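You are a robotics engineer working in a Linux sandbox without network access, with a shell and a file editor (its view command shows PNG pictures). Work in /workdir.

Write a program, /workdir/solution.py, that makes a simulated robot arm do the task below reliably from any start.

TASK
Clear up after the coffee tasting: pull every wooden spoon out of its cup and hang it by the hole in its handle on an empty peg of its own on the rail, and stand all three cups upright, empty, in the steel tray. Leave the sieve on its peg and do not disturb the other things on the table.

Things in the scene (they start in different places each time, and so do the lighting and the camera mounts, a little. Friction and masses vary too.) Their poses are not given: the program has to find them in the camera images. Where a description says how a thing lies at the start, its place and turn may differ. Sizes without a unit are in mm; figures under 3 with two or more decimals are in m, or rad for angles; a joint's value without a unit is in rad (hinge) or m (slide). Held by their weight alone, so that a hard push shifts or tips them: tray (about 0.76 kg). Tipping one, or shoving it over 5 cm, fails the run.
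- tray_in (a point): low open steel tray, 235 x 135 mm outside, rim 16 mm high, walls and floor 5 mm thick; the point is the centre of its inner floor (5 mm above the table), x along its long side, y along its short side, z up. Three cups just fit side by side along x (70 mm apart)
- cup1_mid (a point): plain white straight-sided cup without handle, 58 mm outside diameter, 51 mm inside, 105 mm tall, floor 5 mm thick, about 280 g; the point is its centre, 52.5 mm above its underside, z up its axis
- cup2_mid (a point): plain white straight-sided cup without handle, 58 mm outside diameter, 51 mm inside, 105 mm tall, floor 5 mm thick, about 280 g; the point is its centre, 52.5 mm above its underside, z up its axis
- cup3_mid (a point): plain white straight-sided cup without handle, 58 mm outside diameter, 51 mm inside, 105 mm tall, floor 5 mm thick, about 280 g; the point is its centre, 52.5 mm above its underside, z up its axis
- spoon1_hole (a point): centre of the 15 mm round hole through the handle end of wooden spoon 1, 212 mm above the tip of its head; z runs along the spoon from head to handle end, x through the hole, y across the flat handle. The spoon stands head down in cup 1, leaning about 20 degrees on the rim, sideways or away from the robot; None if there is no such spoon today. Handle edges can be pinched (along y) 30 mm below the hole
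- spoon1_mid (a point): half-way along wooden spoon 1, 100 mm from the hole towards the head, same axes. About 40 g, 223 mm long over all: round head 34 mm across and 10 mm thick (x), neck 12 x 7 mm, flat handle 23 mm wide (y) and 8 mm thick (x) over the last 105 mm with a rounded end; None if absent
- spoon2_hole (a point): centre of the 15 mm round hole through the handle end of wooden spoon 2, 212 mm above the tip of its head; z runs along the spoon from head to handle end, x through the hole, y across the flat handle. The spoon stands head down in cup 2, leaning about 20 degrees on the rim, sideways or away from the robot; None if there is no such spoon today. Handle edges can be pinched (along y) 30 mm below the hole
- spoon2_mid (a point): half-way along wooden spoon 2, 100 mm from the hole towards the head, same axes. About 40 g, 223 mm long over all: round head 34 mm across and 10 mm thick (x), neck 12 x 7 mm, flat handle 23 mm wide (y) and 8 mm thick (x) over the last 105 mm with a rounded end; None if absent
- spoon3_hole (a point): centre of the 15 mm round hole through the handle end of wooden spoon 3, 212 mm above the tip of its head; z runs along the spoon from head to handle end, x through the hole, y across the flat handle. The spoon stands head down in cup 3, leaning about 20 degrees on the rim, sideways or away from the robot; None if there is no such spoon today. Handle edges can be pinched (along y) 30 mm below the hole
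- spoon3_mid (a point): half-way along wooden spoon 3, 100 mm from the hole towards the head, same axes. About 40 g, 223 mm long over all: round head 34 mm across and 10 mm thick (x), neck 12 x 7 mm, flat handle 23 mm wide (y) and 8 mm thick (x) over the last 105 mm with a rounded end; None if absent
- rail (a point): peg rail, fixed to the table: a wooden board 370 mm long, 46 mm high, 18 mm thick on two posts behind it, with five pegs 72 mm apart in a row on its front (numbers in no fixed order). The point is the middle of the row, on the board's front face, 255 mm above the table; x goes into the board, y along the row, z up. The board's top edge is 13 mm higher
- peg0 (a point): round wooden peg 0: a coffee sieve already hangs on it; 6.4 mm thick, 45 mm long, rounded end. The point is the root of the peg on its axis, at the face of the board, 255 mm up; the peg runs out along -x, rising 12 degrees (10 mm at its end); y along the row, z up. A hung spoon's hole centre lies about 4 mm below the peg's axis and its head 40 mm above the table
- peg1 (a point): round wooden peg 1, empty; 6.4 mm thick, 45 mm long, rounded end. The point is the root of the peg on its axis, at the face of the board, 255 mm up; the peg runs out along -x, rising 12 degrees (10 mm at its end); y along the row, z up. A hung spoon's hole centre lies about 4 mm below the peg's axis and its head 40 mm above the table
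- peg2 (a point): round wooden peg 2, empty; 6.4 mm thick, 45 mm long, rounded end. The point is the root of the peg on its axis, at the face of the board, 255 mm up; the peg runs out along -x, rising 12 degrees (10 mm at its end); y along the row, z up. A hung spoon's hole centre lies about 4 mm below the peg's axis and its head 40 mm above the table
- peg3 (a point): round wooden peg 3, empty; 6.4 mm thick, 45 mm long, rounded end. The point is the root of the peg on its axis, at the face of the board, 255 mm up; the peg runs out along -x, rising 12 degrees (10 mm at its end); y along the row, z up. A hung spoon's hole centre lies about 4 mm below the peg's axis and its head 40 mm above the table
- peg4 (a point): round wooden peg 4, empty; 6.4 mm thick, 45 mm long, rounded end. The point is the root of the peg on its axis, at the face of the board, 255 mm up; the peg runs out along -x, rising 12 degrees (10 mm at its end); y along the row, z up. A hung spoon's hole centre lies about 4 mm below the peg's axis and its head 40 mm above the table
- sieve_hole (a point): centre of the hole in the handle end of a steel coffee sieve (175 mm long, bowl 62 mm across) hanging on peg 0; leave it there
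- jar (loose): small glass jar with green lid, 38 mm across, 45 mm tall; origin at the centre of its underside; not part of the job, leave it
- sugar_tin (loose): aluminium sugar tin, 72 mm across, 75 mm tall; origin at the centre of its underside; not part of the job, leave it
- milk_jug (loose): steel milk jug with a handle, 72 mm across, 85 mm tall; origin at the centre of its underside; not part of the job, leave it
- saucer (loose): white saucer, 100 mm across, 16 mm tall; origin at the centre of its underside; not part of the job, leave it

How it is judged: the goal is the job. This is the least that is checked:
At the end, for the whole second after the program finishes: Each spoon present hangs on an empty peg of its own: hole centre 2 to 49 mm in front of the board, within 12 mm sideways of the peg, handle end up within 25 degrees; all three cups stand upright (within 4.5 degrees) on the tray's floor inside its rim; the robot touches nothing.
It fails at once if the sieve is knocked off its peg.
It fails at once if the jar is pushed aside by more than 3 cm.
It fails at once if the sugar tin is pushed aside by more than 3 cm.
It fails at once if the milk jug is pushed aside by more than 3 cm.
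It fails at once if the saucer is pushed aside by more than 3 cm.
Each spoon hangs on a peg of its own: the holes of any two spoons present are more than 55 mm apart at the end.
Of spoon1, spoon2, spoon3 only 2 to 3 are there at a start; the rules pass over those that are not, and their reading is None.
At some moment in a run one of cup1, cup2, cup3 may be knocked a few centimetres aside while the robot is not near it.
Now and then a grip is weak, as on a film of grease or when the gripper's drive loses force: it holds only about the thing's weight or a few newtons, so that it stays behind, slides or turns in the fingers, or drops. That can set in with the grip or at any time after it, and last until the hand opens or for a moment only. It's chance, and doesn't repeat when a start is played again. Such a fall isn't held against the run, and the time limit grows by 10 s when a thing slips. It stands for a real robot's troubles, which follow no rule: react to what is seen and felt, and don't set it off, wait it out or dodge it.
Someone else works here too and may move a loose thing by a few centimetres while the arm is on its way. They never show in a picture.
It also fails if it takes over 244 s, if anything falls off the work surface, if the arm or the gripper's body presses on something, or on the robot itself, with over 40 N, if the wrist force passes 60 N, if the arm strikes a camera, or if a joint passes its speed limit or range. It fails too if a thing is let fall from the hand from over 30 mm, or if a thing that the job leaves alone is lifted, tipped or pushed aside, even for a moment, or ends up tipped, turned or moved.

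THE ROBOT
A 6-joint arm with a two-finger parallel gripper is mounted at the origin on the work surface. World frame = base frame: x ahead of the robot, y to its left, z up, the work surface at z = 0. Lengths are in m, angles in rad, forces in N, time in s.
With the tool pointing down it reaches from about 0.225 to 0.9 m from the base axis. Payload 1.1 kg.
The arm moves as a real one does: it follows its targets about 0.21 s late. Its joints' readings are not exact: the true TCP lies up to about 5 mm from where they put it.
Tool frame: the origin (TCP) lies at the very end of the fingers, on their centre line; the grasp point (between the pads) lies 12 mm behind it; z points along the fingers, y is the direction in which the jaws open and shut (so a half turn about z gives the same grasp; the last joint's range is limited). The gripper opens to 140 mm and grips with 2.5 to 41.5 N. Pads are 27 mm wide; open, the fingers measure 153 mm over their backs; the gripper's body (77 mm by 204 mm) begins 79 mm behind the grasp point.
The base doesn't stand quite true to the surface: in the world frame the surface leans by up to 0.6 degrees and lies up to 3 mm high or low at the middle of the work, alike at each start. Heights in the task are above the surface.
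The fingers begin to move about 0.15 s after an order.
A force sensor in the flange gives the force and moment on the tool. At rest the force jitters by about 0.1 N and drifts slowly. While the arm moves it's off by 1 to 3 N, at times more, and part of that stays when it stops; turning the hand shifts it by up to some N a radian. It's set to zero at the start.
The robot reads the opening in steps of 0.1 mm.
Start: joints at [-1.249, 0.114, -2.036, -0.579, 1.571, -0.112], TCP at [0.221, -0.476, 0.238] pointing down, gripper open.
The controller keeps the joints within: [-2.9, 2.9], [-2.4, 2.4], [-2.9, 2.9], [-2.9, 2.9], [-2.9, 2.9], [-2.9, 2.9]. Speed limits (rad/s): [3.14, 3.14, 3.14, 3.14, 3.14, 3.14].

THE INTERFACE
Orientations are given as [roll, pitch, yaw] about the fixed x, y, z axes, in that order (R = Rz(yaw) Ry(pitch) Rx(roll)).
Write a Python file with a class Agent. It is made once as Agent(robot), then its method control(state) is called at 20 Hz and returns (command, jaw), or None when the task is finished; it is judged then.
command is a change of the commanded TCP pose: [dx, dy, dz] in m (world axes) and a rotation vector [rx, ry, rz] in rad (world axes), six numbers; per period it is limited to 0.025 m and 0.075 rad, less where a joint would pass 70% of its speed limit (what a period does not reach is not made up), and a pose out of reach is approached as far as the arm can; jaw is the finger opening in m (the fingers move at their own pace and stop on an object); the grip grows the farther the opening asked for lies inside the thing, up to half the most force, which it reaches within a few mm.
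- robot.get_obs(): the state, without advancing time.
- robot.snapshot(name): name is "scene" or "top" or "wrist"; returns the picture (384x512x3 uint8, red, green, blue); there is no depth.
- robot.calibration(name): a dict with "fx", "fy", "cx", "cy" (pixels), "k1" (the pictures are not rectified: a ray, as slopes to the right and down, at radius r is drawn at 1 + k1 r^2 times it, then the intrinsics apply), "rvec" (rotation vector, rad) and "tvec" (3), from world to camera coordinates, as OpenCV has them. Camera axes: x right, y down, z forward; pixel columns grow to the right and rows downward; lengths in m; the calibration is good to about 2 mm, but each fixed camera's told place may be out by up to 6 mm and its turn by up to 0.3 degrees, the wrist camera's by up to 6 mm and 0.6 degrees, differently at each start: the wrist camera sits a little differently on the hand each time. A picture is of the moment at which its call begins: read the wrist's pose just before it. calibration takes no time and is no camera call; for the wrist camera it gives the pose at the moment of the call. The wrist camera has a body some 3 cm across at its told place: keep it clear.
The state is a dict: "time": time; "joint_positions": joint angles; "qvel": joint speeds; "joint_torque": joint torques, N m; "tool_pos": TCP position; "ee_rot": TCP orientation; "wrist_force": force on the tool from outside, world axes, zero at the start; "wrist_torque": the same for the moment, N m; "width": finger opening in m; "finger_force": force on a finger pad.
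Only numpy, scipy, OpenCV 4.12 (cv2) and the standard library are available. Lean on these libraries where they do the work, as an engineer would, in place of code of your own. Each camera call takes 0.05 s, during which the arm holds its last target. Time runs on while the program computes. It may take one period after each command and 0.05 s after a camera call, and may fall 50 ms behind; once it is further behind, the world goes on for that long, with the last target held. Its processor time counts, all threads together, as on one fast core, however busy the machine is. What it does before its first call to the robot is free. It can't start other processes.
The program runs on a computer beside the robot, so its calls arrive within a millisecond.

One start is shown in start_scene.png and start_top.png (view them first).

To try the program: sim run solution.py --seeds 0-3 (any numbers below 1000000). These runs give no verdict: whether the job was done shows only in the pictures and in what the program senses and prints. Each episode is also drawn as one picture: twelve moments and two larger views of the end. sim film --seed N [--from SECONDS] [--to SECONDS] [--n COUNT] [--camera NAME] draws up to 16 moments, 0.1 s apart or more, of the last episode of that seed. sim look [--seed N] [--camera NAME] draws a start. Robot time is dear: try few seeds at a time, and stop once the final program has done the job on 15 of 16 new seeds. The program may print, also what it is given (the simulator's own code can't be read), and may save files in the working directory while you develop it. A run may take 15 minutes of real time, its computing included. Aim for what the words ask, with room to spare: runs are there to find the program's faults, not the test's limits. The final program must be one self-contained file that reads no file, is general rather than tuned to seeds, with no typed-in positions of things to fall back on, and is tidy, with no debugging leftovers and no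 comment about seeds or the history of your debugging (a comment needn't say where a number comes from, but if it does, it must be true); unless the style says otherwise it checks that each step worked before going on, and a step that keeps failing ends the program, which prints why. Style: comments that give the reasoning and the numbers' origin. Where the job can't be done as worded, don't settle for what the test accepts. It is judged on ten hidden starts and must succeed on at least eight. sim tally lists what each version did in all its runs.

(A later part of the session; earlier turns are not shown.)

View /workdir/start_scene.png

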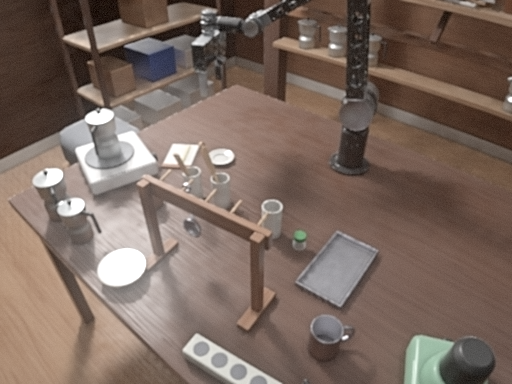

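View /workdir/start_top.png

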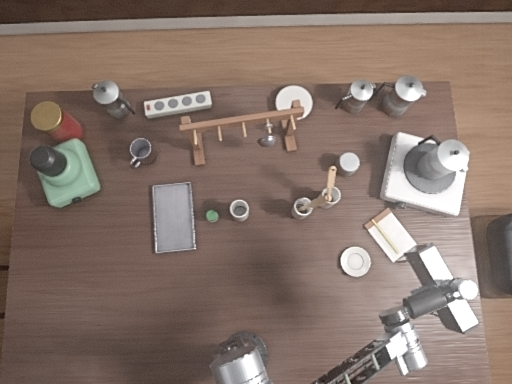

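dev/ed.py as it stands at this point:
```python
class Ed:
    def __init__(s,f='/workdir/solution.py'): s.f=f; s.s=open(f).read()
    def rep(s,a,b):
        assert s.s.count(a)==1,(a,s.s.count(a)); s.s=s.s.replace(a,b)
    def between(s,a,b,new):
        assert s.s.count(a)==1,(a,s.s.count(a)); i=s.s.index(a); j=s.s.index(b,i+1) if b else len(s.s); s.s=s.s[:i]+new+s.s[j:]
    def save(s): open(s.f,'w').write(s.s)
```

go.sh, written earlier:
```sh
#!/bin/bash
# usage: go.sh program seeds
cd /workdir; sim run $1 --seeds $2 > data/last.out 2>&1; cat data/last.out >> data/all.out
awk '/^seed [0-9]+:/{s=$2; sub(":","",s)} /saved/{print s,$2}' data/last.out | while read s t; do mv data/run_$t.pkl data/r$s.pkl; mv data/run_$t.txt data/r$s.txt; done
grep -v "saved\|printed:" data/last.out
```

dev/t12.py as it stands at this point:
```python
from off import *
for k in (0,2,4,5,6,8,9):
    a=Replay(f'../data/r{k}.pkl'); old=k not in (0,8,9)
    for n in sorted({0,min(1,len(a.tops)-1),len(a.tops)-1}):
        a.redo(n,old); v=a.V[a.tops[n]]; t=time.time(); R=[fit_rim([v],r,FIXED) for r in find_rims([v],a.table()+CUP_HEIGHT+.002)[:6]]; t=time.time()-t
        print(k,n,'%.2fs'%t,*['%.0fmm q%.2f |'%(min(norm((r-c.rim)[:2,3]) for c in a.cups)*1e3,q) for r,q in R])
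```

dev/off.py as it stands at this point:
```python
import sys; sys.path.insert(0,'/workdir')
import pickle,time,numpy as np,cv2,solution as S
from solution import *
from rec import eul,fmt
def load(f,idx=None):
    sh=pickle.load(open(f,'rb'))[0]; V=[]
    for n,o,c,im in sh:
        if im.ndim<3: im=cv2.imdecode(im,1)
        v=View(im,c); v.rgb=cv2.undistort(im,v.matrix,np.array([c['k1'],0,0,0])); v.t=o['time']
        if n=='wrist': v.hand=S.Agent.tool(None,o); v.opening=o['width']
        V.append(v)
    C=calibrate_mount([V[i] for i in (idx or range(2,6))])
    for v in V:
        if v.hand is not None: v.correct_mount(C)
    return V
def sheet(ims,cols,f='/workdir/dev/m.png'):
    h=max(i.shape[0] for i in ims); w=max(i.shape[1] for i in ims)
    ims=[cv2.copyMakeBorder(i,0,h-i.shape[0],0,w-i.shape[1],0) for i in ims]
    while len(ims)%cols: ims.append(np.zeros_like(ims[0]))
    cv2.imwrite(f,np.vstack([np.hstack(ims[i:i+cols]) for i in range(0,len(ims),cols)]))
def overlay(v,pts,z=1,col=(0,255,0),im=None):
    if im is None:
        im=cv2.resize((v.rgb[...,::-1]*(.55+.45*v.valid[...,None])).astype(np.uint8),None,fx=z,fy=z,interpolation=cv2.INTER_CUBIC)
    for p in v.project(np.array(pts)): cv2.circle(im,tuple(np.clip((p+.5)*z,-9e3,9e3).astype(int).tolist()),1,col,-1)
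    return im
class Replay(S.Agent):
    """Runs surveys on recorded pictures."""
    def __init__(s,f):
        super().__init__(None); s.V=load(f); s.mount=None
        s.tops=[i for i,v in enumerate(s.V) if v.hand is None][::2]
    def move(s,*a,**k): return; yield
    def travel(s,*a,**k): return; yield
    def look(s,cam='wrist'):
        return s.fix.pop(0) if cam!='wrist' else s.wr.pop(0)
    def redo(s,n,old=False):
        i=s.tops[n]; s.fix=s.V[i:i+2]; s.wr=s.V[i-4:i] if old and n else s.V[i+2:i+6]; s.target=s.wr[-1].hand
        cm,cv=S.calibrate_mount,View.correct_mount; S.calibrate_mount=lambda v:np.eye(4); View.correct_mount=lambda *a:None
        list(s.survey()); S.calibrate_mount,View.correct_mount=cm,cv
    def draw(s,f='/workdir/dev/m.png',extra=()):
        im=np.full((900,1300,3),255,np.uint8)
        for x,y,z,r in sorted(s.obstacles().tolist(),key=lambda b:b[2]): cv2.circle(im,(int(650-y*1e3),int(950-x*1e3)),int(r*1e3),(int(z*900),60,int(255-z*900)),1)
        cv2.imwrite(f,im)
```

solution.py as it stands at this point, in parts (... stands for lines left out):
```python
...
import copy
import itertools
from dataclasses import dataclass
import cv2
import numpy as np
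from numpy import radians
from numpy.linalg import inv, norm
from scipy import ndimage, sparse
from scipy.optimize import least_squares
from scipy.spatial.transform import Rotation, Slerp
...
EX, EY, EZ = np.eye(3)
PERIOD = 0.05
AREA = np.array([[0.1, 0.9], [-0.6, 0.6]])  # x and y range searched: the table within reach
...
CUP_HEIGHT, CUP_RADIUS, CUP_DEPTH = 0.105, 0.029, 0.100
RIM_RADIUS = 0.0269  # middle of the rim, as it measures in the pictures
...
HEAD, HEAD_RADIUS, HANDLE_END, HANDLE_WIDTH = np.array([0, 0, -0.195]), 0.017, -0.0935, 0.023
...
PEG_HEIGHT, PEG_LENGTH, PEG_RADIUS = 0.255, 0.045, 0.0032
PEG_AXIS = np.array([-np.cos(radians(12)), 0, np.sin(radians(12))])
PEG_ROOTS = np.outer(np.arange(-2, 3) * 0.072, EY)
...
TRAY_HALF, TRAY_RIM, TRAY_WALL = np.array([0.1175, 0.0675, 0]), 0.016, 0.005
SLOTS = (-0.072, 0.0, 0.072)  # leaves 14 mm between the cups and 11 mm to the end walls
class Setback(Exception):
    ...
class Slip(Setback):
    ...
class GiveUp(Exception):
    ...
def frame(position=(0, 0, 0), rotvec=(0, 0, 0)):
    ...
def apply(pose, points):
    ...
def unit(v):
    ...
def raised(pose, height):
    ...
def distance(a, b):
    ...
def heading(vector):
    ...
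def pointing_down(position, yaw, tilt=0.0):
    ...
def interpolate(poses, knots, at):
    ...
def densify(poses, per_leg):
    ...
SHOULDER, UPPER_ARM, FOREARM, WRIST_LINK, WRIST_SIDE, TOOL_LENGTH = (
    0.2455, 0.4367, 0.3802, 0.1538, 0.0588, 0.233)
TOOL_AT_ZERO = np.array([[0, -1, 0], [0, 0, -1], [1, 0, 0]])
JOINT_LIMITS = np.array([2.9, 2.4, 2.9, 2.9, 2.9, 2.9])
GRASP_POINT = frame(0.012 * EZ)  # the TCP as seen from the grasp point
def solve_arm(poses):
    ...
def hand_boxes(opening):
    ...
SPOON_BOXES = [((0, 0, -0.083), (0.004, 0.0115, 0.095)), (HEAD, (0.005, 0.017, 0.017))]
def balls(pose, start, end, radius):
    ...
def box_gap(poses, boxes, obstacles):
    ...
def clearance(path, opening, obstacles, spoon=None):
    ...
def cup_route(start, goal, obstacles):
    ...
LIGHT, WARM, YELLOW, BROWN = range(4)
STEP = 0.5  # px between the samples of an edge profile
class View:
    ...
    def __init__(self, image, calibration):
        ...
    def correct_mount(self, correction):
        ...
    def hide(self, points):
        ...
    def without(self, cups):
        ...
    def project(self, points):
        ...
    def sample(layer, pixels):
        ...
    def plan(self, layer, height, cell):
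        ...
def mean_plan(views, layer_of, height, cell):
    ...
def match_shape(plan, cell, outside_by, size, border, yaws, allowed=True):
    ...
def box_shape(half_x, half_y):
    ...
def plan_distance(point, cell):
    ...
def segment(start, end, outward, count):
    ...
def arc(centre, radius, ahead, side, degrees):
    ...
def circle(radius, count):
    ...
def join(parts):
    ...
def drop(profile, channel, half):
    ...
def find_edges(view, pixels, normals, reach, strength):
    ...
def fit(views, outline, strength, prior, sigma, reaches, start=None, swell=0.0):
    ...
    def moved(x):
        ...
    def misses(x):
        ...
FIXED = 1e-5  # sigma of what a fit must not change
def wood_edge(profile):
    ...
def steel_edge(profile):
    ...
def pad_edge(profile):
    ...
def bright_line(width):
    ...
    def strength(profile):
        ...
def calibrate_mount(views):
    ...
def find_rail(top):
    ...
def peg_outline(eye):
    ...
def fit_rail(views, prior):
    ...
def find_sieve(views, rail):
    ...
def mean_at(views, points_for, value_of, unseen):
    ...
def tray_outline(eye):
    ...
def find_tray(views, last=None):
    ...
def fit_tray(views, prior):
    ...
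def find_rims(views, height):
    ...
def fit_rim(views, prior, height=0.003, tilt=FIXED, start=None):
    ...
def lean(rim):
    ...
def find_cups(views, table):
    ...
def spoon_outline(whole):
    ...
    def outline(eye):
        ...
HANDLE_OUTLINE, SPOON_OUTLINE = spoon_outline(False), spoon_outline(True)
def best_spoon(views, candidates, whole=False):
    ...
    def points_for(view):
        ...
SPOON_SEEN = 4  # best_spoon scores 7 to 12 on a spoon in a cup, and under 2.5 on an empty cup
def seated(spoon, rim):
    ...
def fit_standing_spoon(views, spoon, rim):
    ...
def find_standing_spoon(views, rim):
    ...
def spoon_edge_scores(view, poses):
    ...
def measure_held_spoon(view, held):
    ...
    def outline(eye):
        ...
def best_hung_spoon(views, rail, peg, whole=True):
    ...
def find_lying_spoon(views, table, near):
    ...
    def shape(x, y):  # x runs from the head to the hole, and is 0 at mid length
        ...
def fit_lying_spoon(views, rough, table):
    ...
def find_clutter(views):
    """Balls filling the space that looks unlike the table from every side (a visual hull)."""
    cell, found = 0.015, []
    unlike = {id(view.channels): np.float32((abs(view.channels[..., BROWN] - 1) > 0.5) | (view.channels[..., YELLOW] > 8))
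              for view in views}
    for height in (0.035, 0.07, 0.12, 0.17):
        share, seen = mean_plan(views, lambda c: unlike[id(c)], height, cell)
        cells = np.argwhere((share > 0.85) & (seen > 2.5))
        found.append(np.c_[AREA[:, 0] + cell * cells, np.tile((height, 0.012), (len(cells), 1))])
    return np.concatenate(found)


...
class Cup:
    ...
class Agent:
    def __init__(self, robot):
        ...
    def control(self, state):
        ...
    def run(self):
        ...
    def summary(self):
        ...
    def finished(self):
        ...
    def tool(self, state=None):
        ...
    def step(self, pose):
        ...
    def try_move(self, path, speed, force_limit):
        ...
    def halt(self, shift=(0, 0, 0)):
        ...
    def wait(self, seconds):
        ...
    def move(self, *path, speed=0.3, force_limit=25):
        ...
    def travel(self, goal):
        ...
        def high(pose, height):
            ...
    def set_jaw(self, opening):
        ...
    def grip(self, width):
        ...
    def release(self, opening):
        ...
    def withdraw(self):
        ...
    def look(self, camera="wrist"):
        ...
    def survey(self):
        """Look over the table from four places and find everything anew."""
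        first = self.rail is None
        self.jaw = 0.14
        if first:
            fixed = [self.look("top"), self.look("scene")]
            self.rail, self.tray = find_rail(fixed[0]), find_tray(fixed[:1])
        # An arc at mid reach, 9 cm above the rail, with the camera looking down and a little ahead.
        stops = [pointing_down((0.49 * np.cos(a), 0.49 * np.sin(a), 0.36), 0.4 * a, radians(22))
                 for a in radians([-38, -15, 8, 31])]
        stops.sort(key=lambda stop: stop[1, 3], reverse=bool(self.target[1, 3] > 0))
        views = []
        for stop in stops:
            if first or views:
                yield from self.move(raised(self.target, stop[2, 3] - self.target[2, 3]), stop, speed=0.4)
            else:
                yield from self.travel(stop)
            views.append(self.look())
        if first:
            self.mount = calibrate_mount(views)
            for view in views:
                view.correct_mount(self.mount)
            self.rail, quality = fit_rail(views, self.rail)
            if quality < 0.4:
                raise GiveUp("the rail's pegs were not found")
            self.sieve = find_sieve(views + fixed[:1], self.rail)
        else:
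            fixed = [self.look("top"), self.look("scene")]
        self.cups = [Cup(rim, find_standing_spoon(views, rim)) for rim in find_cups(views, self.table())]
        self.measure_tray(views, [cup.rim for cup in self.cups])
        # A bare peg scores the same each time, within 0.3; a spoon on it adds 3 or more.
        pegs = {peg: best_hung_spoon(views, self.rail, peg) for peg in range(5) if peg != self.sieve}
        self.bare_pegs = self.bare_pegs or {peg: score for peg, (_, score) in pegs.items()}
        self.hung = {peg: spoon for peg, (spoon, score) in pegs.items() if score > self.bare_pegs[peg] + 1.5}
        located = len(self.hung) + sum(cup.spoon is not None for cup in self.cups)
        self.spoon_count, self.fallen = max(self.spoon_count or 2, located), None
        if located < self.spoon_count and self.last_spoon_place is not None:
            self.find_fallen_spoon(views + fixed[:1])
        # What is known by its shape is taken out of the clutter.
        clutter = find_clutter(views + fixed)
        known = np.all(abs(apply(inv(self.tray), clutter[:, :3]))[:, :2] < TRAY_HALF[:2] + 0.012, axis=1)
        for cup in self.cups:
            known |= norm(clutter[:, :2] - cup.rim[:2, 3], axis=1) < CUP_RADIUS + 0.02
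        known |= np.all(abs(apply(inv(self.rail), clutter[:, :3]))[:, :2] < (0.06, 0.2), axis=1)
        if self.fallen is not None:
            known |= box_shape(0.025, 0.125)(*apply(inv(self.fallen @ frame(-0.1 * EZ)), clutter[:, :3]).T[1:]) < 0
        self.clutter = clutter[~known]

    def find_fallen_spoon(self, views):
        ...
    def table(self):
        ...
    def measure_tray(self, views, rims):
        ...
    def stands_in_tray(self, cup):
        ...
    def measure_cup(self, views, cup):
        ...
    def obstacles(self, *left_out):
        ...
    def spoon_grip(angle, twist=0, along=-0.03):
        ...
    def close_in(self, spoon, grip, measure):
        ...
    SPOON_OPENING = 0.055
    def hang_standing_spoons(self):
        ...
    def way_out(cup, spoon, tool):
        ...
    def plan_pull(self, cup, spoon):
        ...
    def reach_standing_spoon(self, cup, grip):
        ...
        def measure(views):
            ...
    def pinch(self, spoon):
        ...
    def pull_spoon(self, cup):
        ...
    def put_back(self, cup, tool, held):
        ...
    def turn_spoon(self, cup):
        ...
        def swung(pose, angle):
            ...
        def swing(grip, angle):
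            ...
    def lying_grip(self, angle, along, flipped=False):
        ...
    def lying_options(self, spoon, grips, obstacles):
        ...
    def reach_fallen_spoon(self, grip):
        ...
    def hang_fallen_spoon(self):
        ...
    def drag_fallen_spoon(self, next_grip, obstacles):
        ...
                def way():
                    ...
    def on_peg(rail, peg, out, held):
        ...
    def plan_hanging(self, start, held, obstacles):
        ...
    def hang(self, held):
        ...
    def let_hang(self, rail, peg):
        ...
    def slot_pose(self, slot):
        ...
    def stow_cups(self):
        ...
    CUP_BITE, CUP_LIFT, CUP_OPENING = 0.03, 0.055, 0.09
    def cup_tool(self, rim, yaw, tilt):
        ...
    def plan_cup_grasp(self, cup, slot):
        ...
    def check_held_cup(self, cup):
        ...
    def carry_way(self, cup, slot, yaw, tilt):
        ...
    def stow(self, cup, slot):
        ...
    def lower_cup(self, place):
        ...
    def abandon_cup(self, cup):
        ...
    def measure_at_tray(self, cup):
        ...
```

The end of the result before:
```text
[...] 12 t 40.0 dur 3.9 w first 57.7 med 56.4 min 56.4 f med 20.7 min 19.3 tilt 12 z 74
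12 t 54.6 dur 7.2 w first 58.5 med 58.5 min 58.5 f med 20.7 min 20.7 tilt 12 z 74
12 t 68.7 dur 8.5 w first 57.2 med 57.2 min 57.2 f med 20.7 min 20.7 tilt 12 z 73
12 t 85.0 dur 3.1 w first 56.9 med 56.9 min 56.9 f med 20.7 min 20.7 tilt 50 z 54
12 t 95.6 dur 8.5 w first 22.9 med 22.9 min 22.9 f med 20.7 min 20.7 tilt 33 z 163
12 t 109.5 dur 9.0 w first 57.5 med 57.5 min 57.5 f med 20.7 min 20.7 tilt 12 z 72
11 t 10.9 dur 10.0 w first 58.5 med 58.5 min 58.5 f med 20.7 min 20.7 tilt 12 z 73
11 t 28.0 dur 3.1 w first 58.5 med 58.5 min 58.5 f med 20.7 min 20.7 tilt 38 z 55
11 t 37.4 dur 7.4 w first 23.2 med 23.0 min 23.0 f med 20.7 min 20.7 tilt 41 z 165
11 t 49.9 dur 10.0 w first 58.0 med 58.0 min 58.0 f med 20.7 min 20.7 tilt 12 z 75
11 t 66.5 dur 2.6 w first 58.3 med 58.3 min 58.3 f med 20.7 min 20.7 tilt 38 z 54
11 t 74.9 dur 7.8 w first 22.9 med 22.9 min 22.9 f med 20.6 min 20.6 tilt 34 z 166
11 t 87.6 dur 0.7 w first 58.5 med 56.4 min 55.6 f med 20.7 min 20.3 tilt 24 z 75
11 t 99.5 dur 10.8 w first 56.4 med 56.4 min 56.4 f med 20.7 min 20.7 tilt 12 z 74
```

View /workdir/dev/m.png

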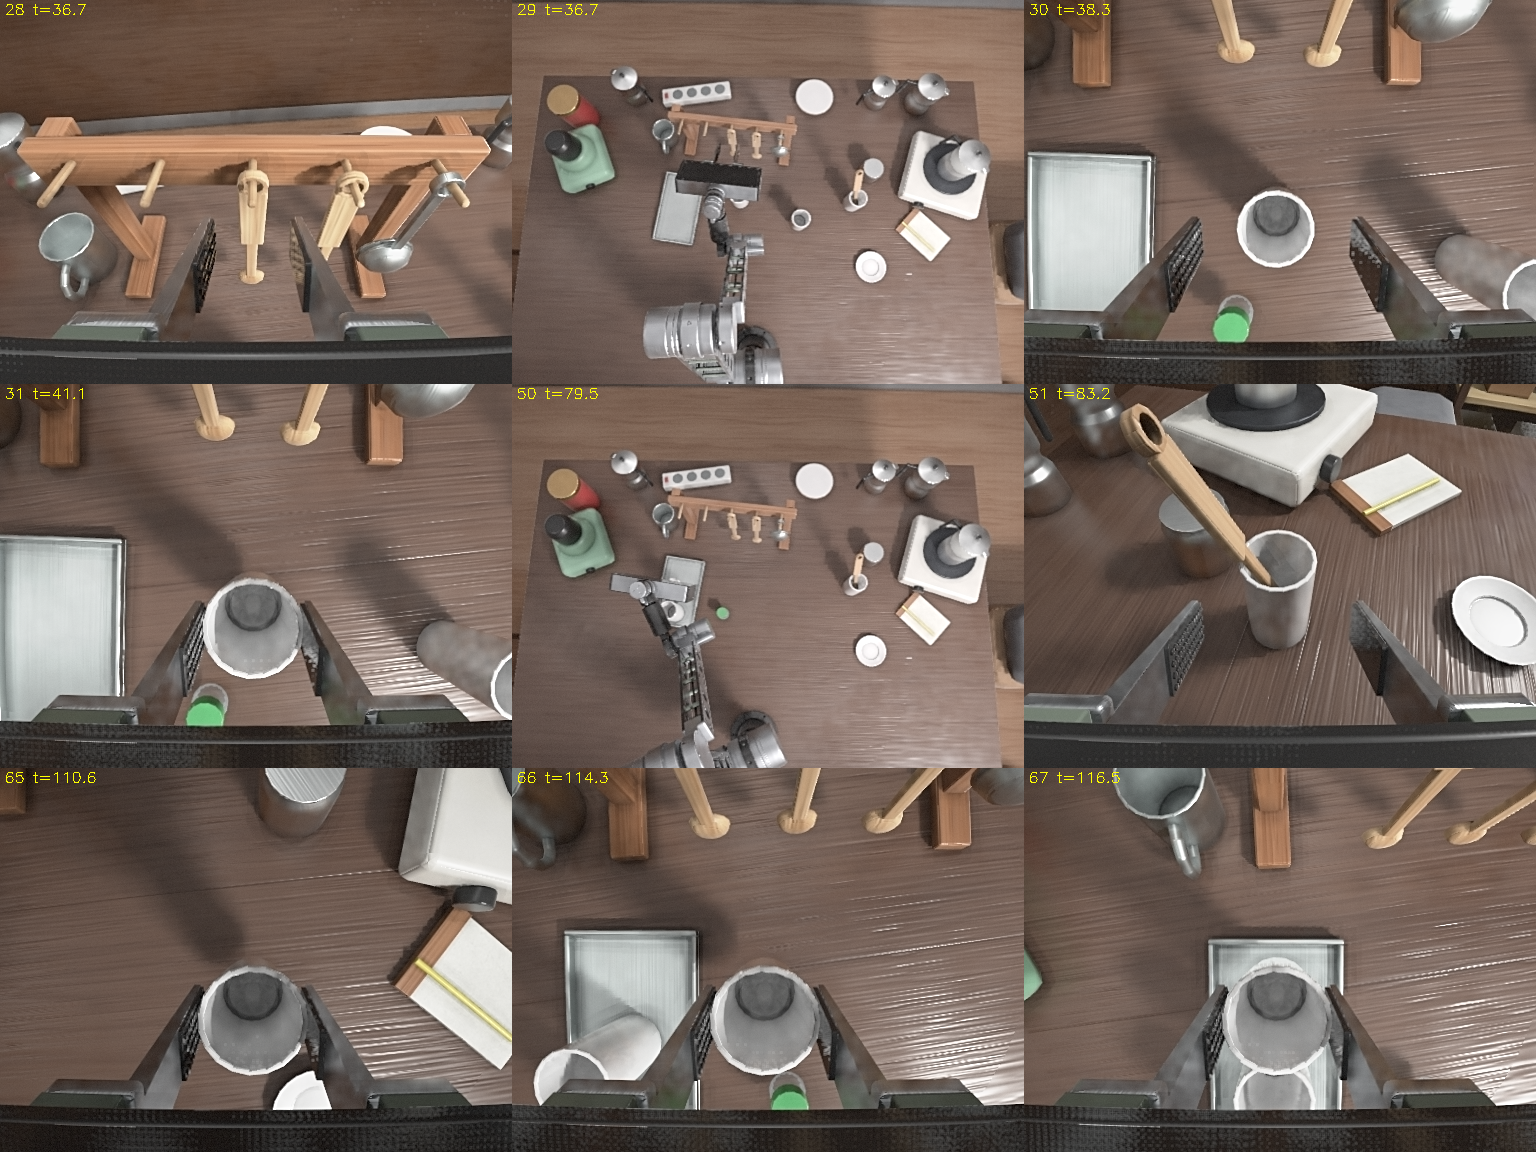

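```bash
cd /workdir/dev; cat > t13.py <<'E'
from off import *
ims=[]
for k,n in ((12,0),(11,0),(10,0),(9,0)):
    a=Replay(f'../data/r{k}.pkl'); a.redo(n); a.draw(); ims.append(cv2.imread('m.png')[150:700,300:1250])
    for c in a.cups:
        if c.spoon is not None:
            ob=a.obstacles(c,c.spoon); r,g=a.plan_pull(c,ob); cl=a.clutter; a.clutter=cl[:1]; r2=a.plan_pull(c,a.obstacles(c,c.spoon))[0]; a.clutter=cl
            print(k,c.rim[:2,3]*1e3,'rail',apply(inv(a.rail),c.rim[:3,3])*1e3,'pull %.3f (no clutter %.3f) all %.3f'%(r,r2,a.plan_spoon(c)[0]), 'near cells',(cl[(norm(cl[:,:3]-c.spoon[:3,3],axis=1)<.08)][:,:3]*1e3).round().tolist())
sheet(ims,2)
E
sed -i 's/if v.hand is None\]\[::2\]/if v.hand is None and i+1<len(s.V) and s.V[i+1].hand is None and norm(s.V[i+1].pose[:3,3]-v.pose[:3,3])>.1]/' off.py; python3 t13.py
```

View /workdir/dev/m.png

```text
12 [ 480.5 -325.4] rail [-142.2 -406.9 -152.4] pull -0.010 (no clutter 0.079) all -0.012 near cells [[550.0, -345.0, 170.0]]
12 [ 414.  -144.7] rail [-226.6 -234.  -150.4] pull 0.046 (no clutter 0.046) all 0.018 near cells []
12 [429.8  44.9] rail [-230.1  -43.7 -147.6] pull 0.074 (no clutter 0.074) all 0.018 near cells []
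11 [500.8 -55.7] rail [-114.7  -41.1 -148.1] pull 0.004 (no clutter 0.004) all 0.002 near cells []
11 [ 503.8 -169.6] rail [ -95.6 -153.4 -149.3] pull 0.003 (no clutter 0.003) all 0.001 near cells []
10 [466.4 -65.6] rail [-195.7  -21.3 -150.4] pull 0.053 (no clutter 0.053) all 0.018 near cells []
10 [ 387.4 -362.1] rail [-243.1 -324.4 -149.8] pull 0.069 (no clutter 0.149) all 0.018 near cells []
9 [ 443.3 -375.5] rail [-275.6 -305.  -150.8] pull 0.039 (no clutter 0.147) all 0.018 near cells []
9 [ 467.  -149.3] rail [-233.4  -81.5 -151.1] pull 0.044 (no clutter 0.044) all 0.018 near cells []
9 [446.3 -32.9] rail [-244.5   36.2 -150.3] pull 0.012 (no clutter 0.012) all 0.010 near cells []
```

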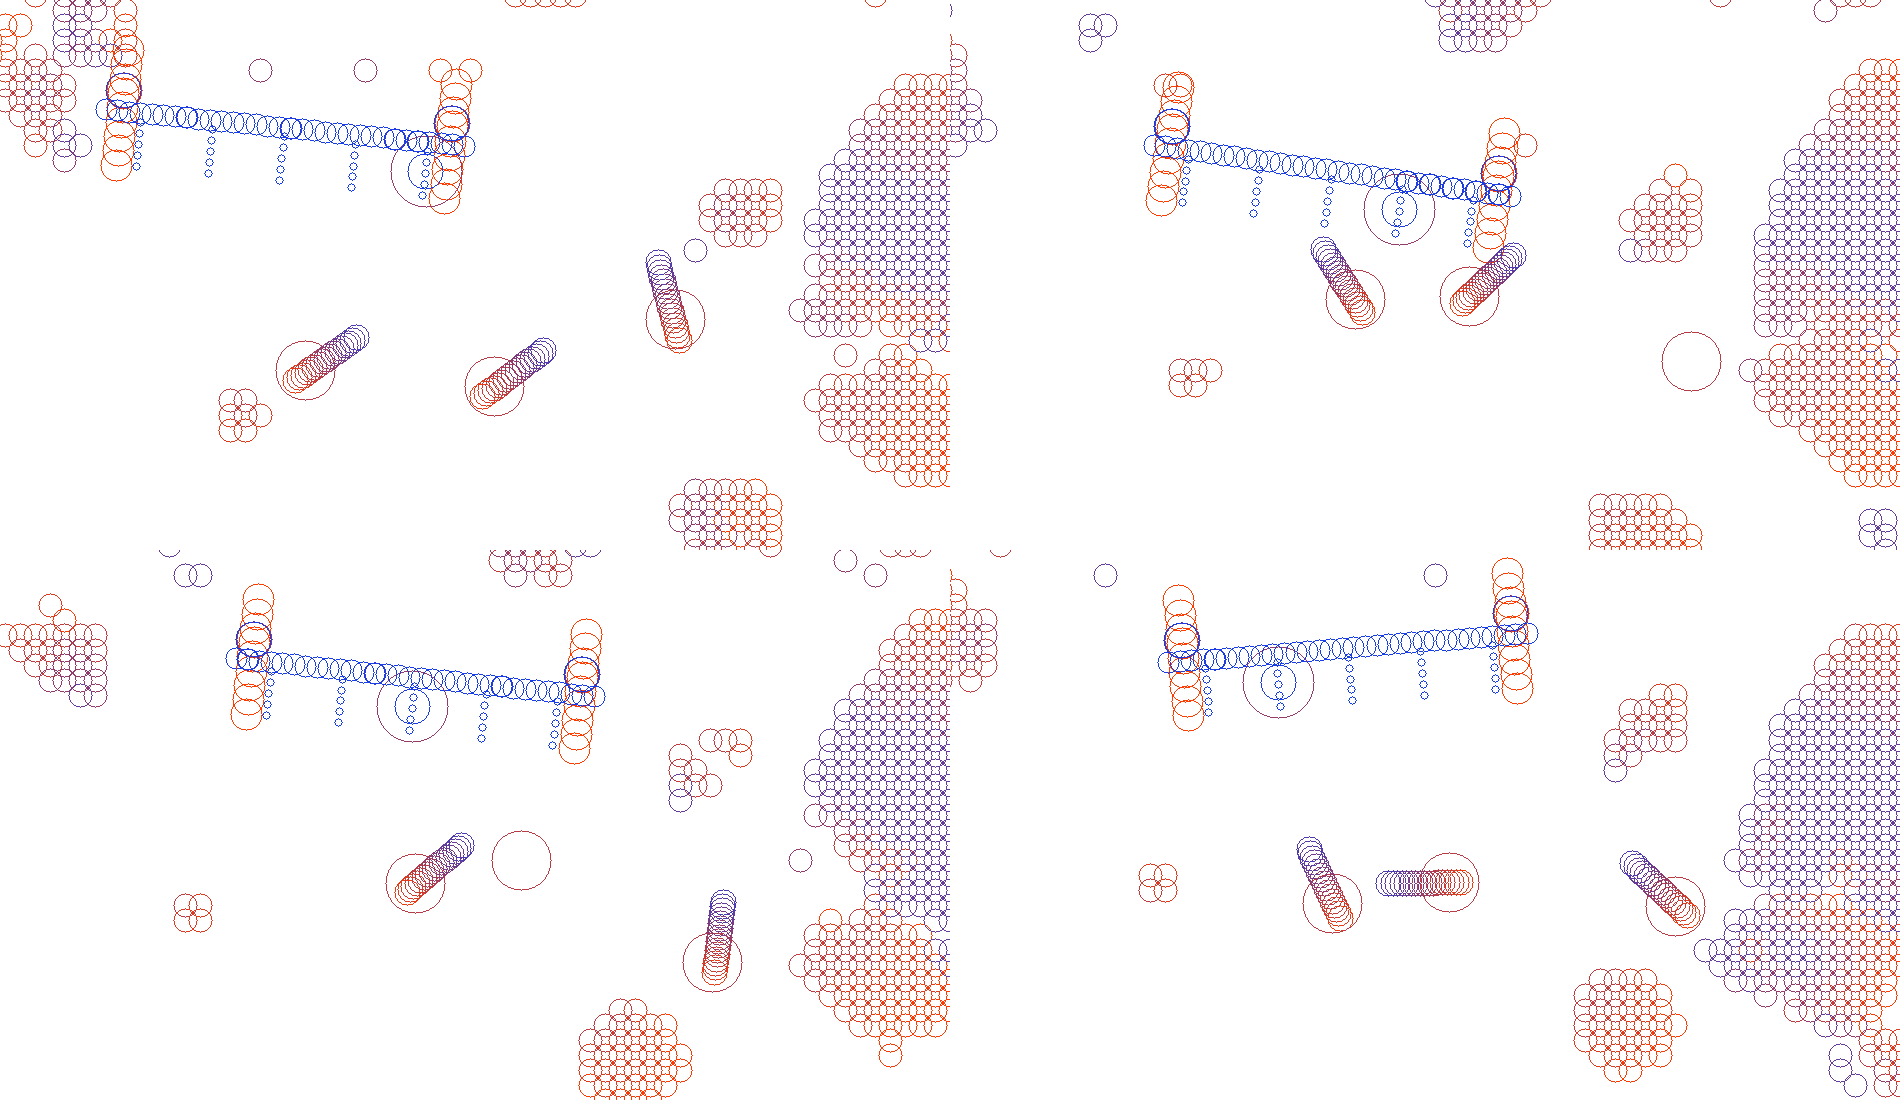

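```bash
cd /workdir && python3 - <<'E'
import sys,re; sys.path.insert(0,'dev')
from ed import Ed
e=Ed()
e.rep('''        cells = np.argwhere((share > 0.85) & (seen > 2.5))
''','''        # Tall things stand on something.  Low layers need not: a shiny tin mirrors the table.
        below = filled = (share > 0.85) & (seen > 2.5) & (height < 0.1 or ndimage.binary_dilation(below))
        cells = np.argwhere(filled)
''')
e.rep("below = filled = ","filled = "); e.rep("binary_dilation(below)","binary_dilation(filled)")
e.rep("cell, found = 0.015, []","cell, found, filled = 0.015, [], None")
e.rep('''            views.append(self.look())
        if first:''','''            views.append(self.look())
        fixed.append(self.look("top"))  # now the arm hides another part of the table
        if first:''')
e.rep("yield from self.try_move([raised(down, -0.007)], 0.015, 6)","yield from self.try_move([raised(down, -0.014)], 0.015, 6)")
e.save()
e=Ed('dev/off.py'); e.rep("s.fix=s.V[i:i+2];","s.fix=s.V[i:i+2]+[s.V[i+6] if i+6<len(s.V) and s.V[i+6].hand is None else s.V[i]];"); e.save()
E
dev/go.sh dev/rec.py 13-16
```

```bash
cd /workdir && dev/go.sh dev/rec.py 17-20
```

```text
seed 13: ran (103.42 s, 5.12 s of it while the program computed)
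  peaks (forces smoothed over 0.04 s; joint_speed as a share of its limit): {'wrist_N': 9.96, 'joint_speed': 0.53}; upsets: ['tray was moved 32 mm at 40.4 s', 'cup1 knocked at 43.4 s']
    5.5 #6 survey: sieve 3 hung [] cups [([523, -161, 102], 42), ([454, -267, 102], -75), ([448, -30, 102], None)] clutter 1259 in tray [] fallen None
    53.6 #36 FORCE DROP 0.2 s after grip, z 73
    57 s: the grip has gone weak
    63.9 #43 survey: sieve 3 hung [1, 2] cups [([466, -206, 102], None), ([523, -161, 102], None), ([400, 247, 108], None)] clutter 1341 in tray [[-71.0, -1.0, 111.0]] fallen None
    101.5 #63 survey: sieve 3 hung [1, 2] cups [([400, 247, 108], None), ([473, 249, 106], None), ([545, 250, 107], None)] clutter 1247 in tray [[-71.0, -1.0, 109.0], [1.0, -1.0, 108.0], [73.0, -1.0, 108.0]] fallen None
    Done after 101 s: 2 of 2 spoons hang, 3 cups stand, 3 of them in the tray.
seed 14: ran (112.57 s, 6.52 s of it while the program computed)
  peaks (forces smoothed over 0.04 s; joint_speed as a share of its limit): {'wrist_N': 8.94, 'joint_speed': 0.52}; upsets: ['cup3 knocked at 42.7 s']
    5.5 #6 survey: sieve 0 hung [] cups [([432, -329, 102], None), ([492, -237, 102], 22), ([499, 3, 103], -68)] clutter 1373 in tray [] fallen None
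    12.1 #10 FORCE DROP 0.2 s after grip, z 164
    13 s: the grip has gone weak
    19.3 #17 survey: sieve 0 hung [] cups [([432, -329, 102], None), ([492, -237, 102], 22), ([499, 3, 103], -68)] clutter 1676 in tray [] fallen None
    38.8 #31 FORCE DROP 0.2 s after grip, z 166
    39 s: the grip has gone weak
    46.7 #38 survey: sieve 0 hung [1] cups [([432, -329, 102], None), ([460, -208, 102], None), ([498, 2, 103], -64)] clutter 1358 in tray [] fallen None
    110.5 #74 survey: sieve 0 hung [1, 2] cups [([400, 242, 110], None), ([545, 267, 108], None), ([473, 255, 108], None)] clutter 1333 in tray [[-75.0, -1.0, 106.0], [72.0, -1.0, 104.0], [-1.0, -0.0, 105.0]] fallen None
    Done after 111 s: 2 of 2 spoons hang, 3 cups stand, 3 of them in the tray.
seed 15: ran (100.04 s, 5.29 s of it while the program computed)
  peaks (forces smoothed over 0.04 s; joint_speed as a share of its limit): {'wrist_N': 7.45, 'joint_speed': 0.53}; upsets: ['cup3 knocked at 30.6 s']
    5.4 #6 survey: sieve 1 hung [] cups [([461, -57, 103], None), ([463, -368, 101], 65), ([457, -176, 103], -85)] clutter 1218 in tray [] fallen None
    26.6 #20 FORCE DROP 0.4 s after grip, z 175
    27 s: the grip has gone weak
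    34.6 #27 survey: sieve 1 hung [0] cups [([463, -368, 102], None), ([461, -57, 103], None), ([508, -204, 102], -101)] clutter 1310 in tray [] fallen None
    98.1 #63 survey: sieve 1 hung [0, 2] cups [([422, 238, 109], None), ([567, 231, 108], None), ([494, 235, 109], None)] clutter 1215 in tray [[-75.0, 0.0, 107.0], [71.0, 0.0, 106.0], [-2.0, 0.0, 107.0]] fallen None
    Done after 98 s: 2 of 2 spoons hang, 3 cups stand, 3 of them in the tray.
seed 16: ran (96.78 s, 5.78 s of it while the program computed)
  peaks (forces smoothed over 0.04 s; joint_speed as a share of its limit): {'wrist_N': 8.9, 'joint_speed': 0.54}; upsets: ['tray was moved 20 mm at 12.6 s']
    5.5 #6 survey: sieve 3 hung [] cups [([437, -289, 103], 73), ([473, -1, 103], None), ([489, -161, 102], -91)] clutter 1214 in tray [] fallen None
    20.2 #13 SHIFT
    94.7 #54 survey: sieve 3 hung [0, 1] cups [([481, 288, 107], None), ([408, 279, 104], None), ([552, 296, 107], None)] clutter 1206 in tray [[-0.0, 0.0, 104.0], [-74.0, -0.0, 101.0], [71.0, -0.0, 103.0]] fallen None
    Done after 95 s: 2 of 2 spoons hang, 3 cups stand, 3 of them in the tray.
seed 13 drawn, picture: /workdir/pics/film_45_13.png
seed 14 drawn, picture: /workdir/pics/film_45_14.png
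seed 15 drawn, picture: /workdir/pics/film_45_15.png
seed 16 drawn, picture: /workdir/pics/film_45_16.png
4 run
```

```text
seed 17: ran (100.0 s, 5.85 s of it while the program computed)
  peaks (forces smoothed over 0.04 s; joint_speed as a share of its limit): {'wrist_N': 7.98, 'joint_speed': 0.35}; upsets: ['cup2 knocked at 36.0 s']
    5.5 #6 survey: sieve 0 hung [] cups [([456, 64, 103], None), ([519, -306, 102], 9), ([502, -175, 102], -32)] clutter 1291 in tray [] fallen None
    47.2 #34 FOLLOW [ 519.  -306.9] -> [ 454. -292.] top
    52.4 #36 FOLLOW [ 454. -292.] -> [ 460. -298.] wrist
    66.7 #41 FORCE DROP 0.2 s after grip, z 74
    70 s: the grip has gone weak
    76.4 #48 survey: sieve 0 hung [1, 2] cups [([461, -302, 102], None), ([432, 364, 107], None), ([505, 356, 107], None)] clutter 1320 in tray [[-73.0, -1.0, 108.0], [0.0, -1.0, 108.0]] fallen None
    97.9 #62 survey: sieve 0 hung [1, 2] cups [([505, 356, 107], None), ([432, 364, 107], None), ([576, 349, 106], None)] clutter 1292 in tray [[-0.0, -1.0, 109.0], [-73.0, -1.0, 108.0], [72.0, -1.0, 108.0]] fallen None
    Done after 98 s: 2 of 2 spoons hang, 3 cups stand, 3 of them in the tray.
seed 18: ran (99.29 s, 6.44 s of it while the program computed)
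  peaks (forces smoothed over 0.04 s; joint_speed as a share of its limit): {'wrist_N': 8.39, 'joint_speed': 0.5}; upsets: ['cup2 knocked at 7.0 s', 'tray was moved 35 mm at 30.7 s']
    5.4 #6 survey: sieve 4 hung [] cups [([406, -183, 102], None), ([488, -369, 101], -87), ([450, 1, 103], 42)] clutter 1524 in tray [] fallen None
    53.6 #32 SHIFT
    97.3 #57 survey: sieve 4 hung [0, 2] cups [([457, 294, 108], None), ([601, 316, 107], None), ([529, 305, 107], None)] clutter 1504 in tray [[-74.0, -0.0, 104.0], [71.0, 0.0, 103.0], [-1.0, 0.0, 103.0]] fallen None
    Done after 97 s: 2 of 2 spoons hang, 3 cups stand, 3 of them in the tray.
seed 19: ran (86.94 s, 5.09 s of it while the program computed)
  peaks (forces smoothed over 0.04 s; joint_speed as a share of its limit): {'wrist_N': 10.82, 'joint_speed': 0.54}; upsets: ['cup3 knocked at 11.0 s']
    5.4 #6 survey: sieve 2 hung [] cups [([507, 50, 103], None), ([462, -168, 102], 62), ([407, -347, 103], 60)] clutter 1485 in tray [] fallen None
    13.5 #12 FOLLOW [506.6  50.3] -> [478.  42.] top
    84.9 #52 survey: sieve 2 hung [1, 3] cups [([373, 274, 108], None), ([516, 291, 107], None), ([445, 283, 107], None)] clutter 1439 in tray [[-72.0, -0.0, 107.0], [73.0, -1.0, 107.0], [0.0, -0.0, 106.0]] fallen None
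    Done after 85 s: 2 of 2 spoons hang, 3 cups stand, 3 of them in the tray.
seed 20: ran (107.09 s, 6.64 s of it while the program computed)
  peaks (forces smoothed over 0.04 s; joint_speed as a share of its limit): {'wrist_N': 8.37, 'joint_speed': 0.54}; upsets: ['tray was moved 26 mm at 38.9 s']
    5.5 #6 survey: sieve 1 hung [] cups [([501, -154, 103], 61), ([419, -316, 103], None), ([439, 23, 105], 54)] clutter 1531 in tray [] fallen None
    11.6 #10 FORCE DROP 0.2 s after grip, z 165
    12 s: the grip has gone weak
    19.3 #17 survey: sieve 1 hung [] cups [([501, -154, 103], 61), ([419, -316, 104], None), ([440, 22, 105], 54)] clutter 1523 in tray [] fallen None
    63.0 #40 SHIFT
    105.0 #65 survey: sieve 1 hung [2, 4] cups [([544, 313, 107], None), ([473, 307, 108], None), ([400, 301, 106], None)] clutter 1516 in tray [[71.0, 0.0, 108.0], [-0.0, 0.0, 108.0], [-74.0, -0.0, 107.0]] fallen None
    Done after 105 s: 2 of 2 spoons hang, 3 cups stand, 3 of them in the tray.
seed 17 drawn, picture: /workdir/pics/film_49_17.png
seed 18 drawn, picture: /workdir/pics/film_49_18.png
seed 19 drawn, picture: /workdir/pics/film_49_19.png
seed 20 drawn, picture: /workdir/pics/film_49_20.png
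4 run
```

```bash
cd /workdir/dev; sed -i 's/for k,n in .*/for k,n in ((16,0),(18,0),(20,0),(14,1)):/' t13.py; python3 t13.py | cut -c1-260
```

View /workdir/dev/m.png

View /workdir/pics/film_49_18.png

```text
16 [ 436.8 -288.8] rail [-230.4 -268.1 -149.7] pull -0.003 (no clutter -0.003) all -0.005 near cells [[490.0, -210.0, 170.0]]
16 [ 489.  -160.7] rail [-184.3 -137.7 -150.1] pull -0.013 (no clutter -0.013) all -0.015 near cells [[490.0, -210.0, 170.0]]
18 [ 487.9 -368.8] rail [-117.3 -391.6 -151. ] pull 0.010 (no clutter 0.115) all 0.008 near cells [[430.0, -465.0, 170.0], [445.0, -480.0, 170.0], [460.0, -480.0, 170.0], [475.0, -495.0, 170.0], [490.0, -495.0, 170.0], [490.0, -480.0, 170.0], [490.0, -465.0, 1
18 [449.8   1.5] rail [-201.8  -29.1 -149. ] pull 0.046 (no clutter 0.046) all 0.018 near cells []
20 [ 501.1 -154. ] rail [-114.  -104.2 -150.5] pull -0.004 (no clutter -0.004) all -0.006 near cells []
20 [439.1  22.6] rail [-175.    72.7 -147.7] pull 0.025 (no clutter 0.025) all 0.018 near cells []
14 [ 492.1 -236.9] rail [-217.  -175.3 -152. ] pull 0.079 (no clutter 0.079) all 0.018 near cells []
14 [498.6   3. ] rail [-186.2   62.7 -149.7] pull 0.034 (no clutter 0.034) all 0.018 near cells []
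```

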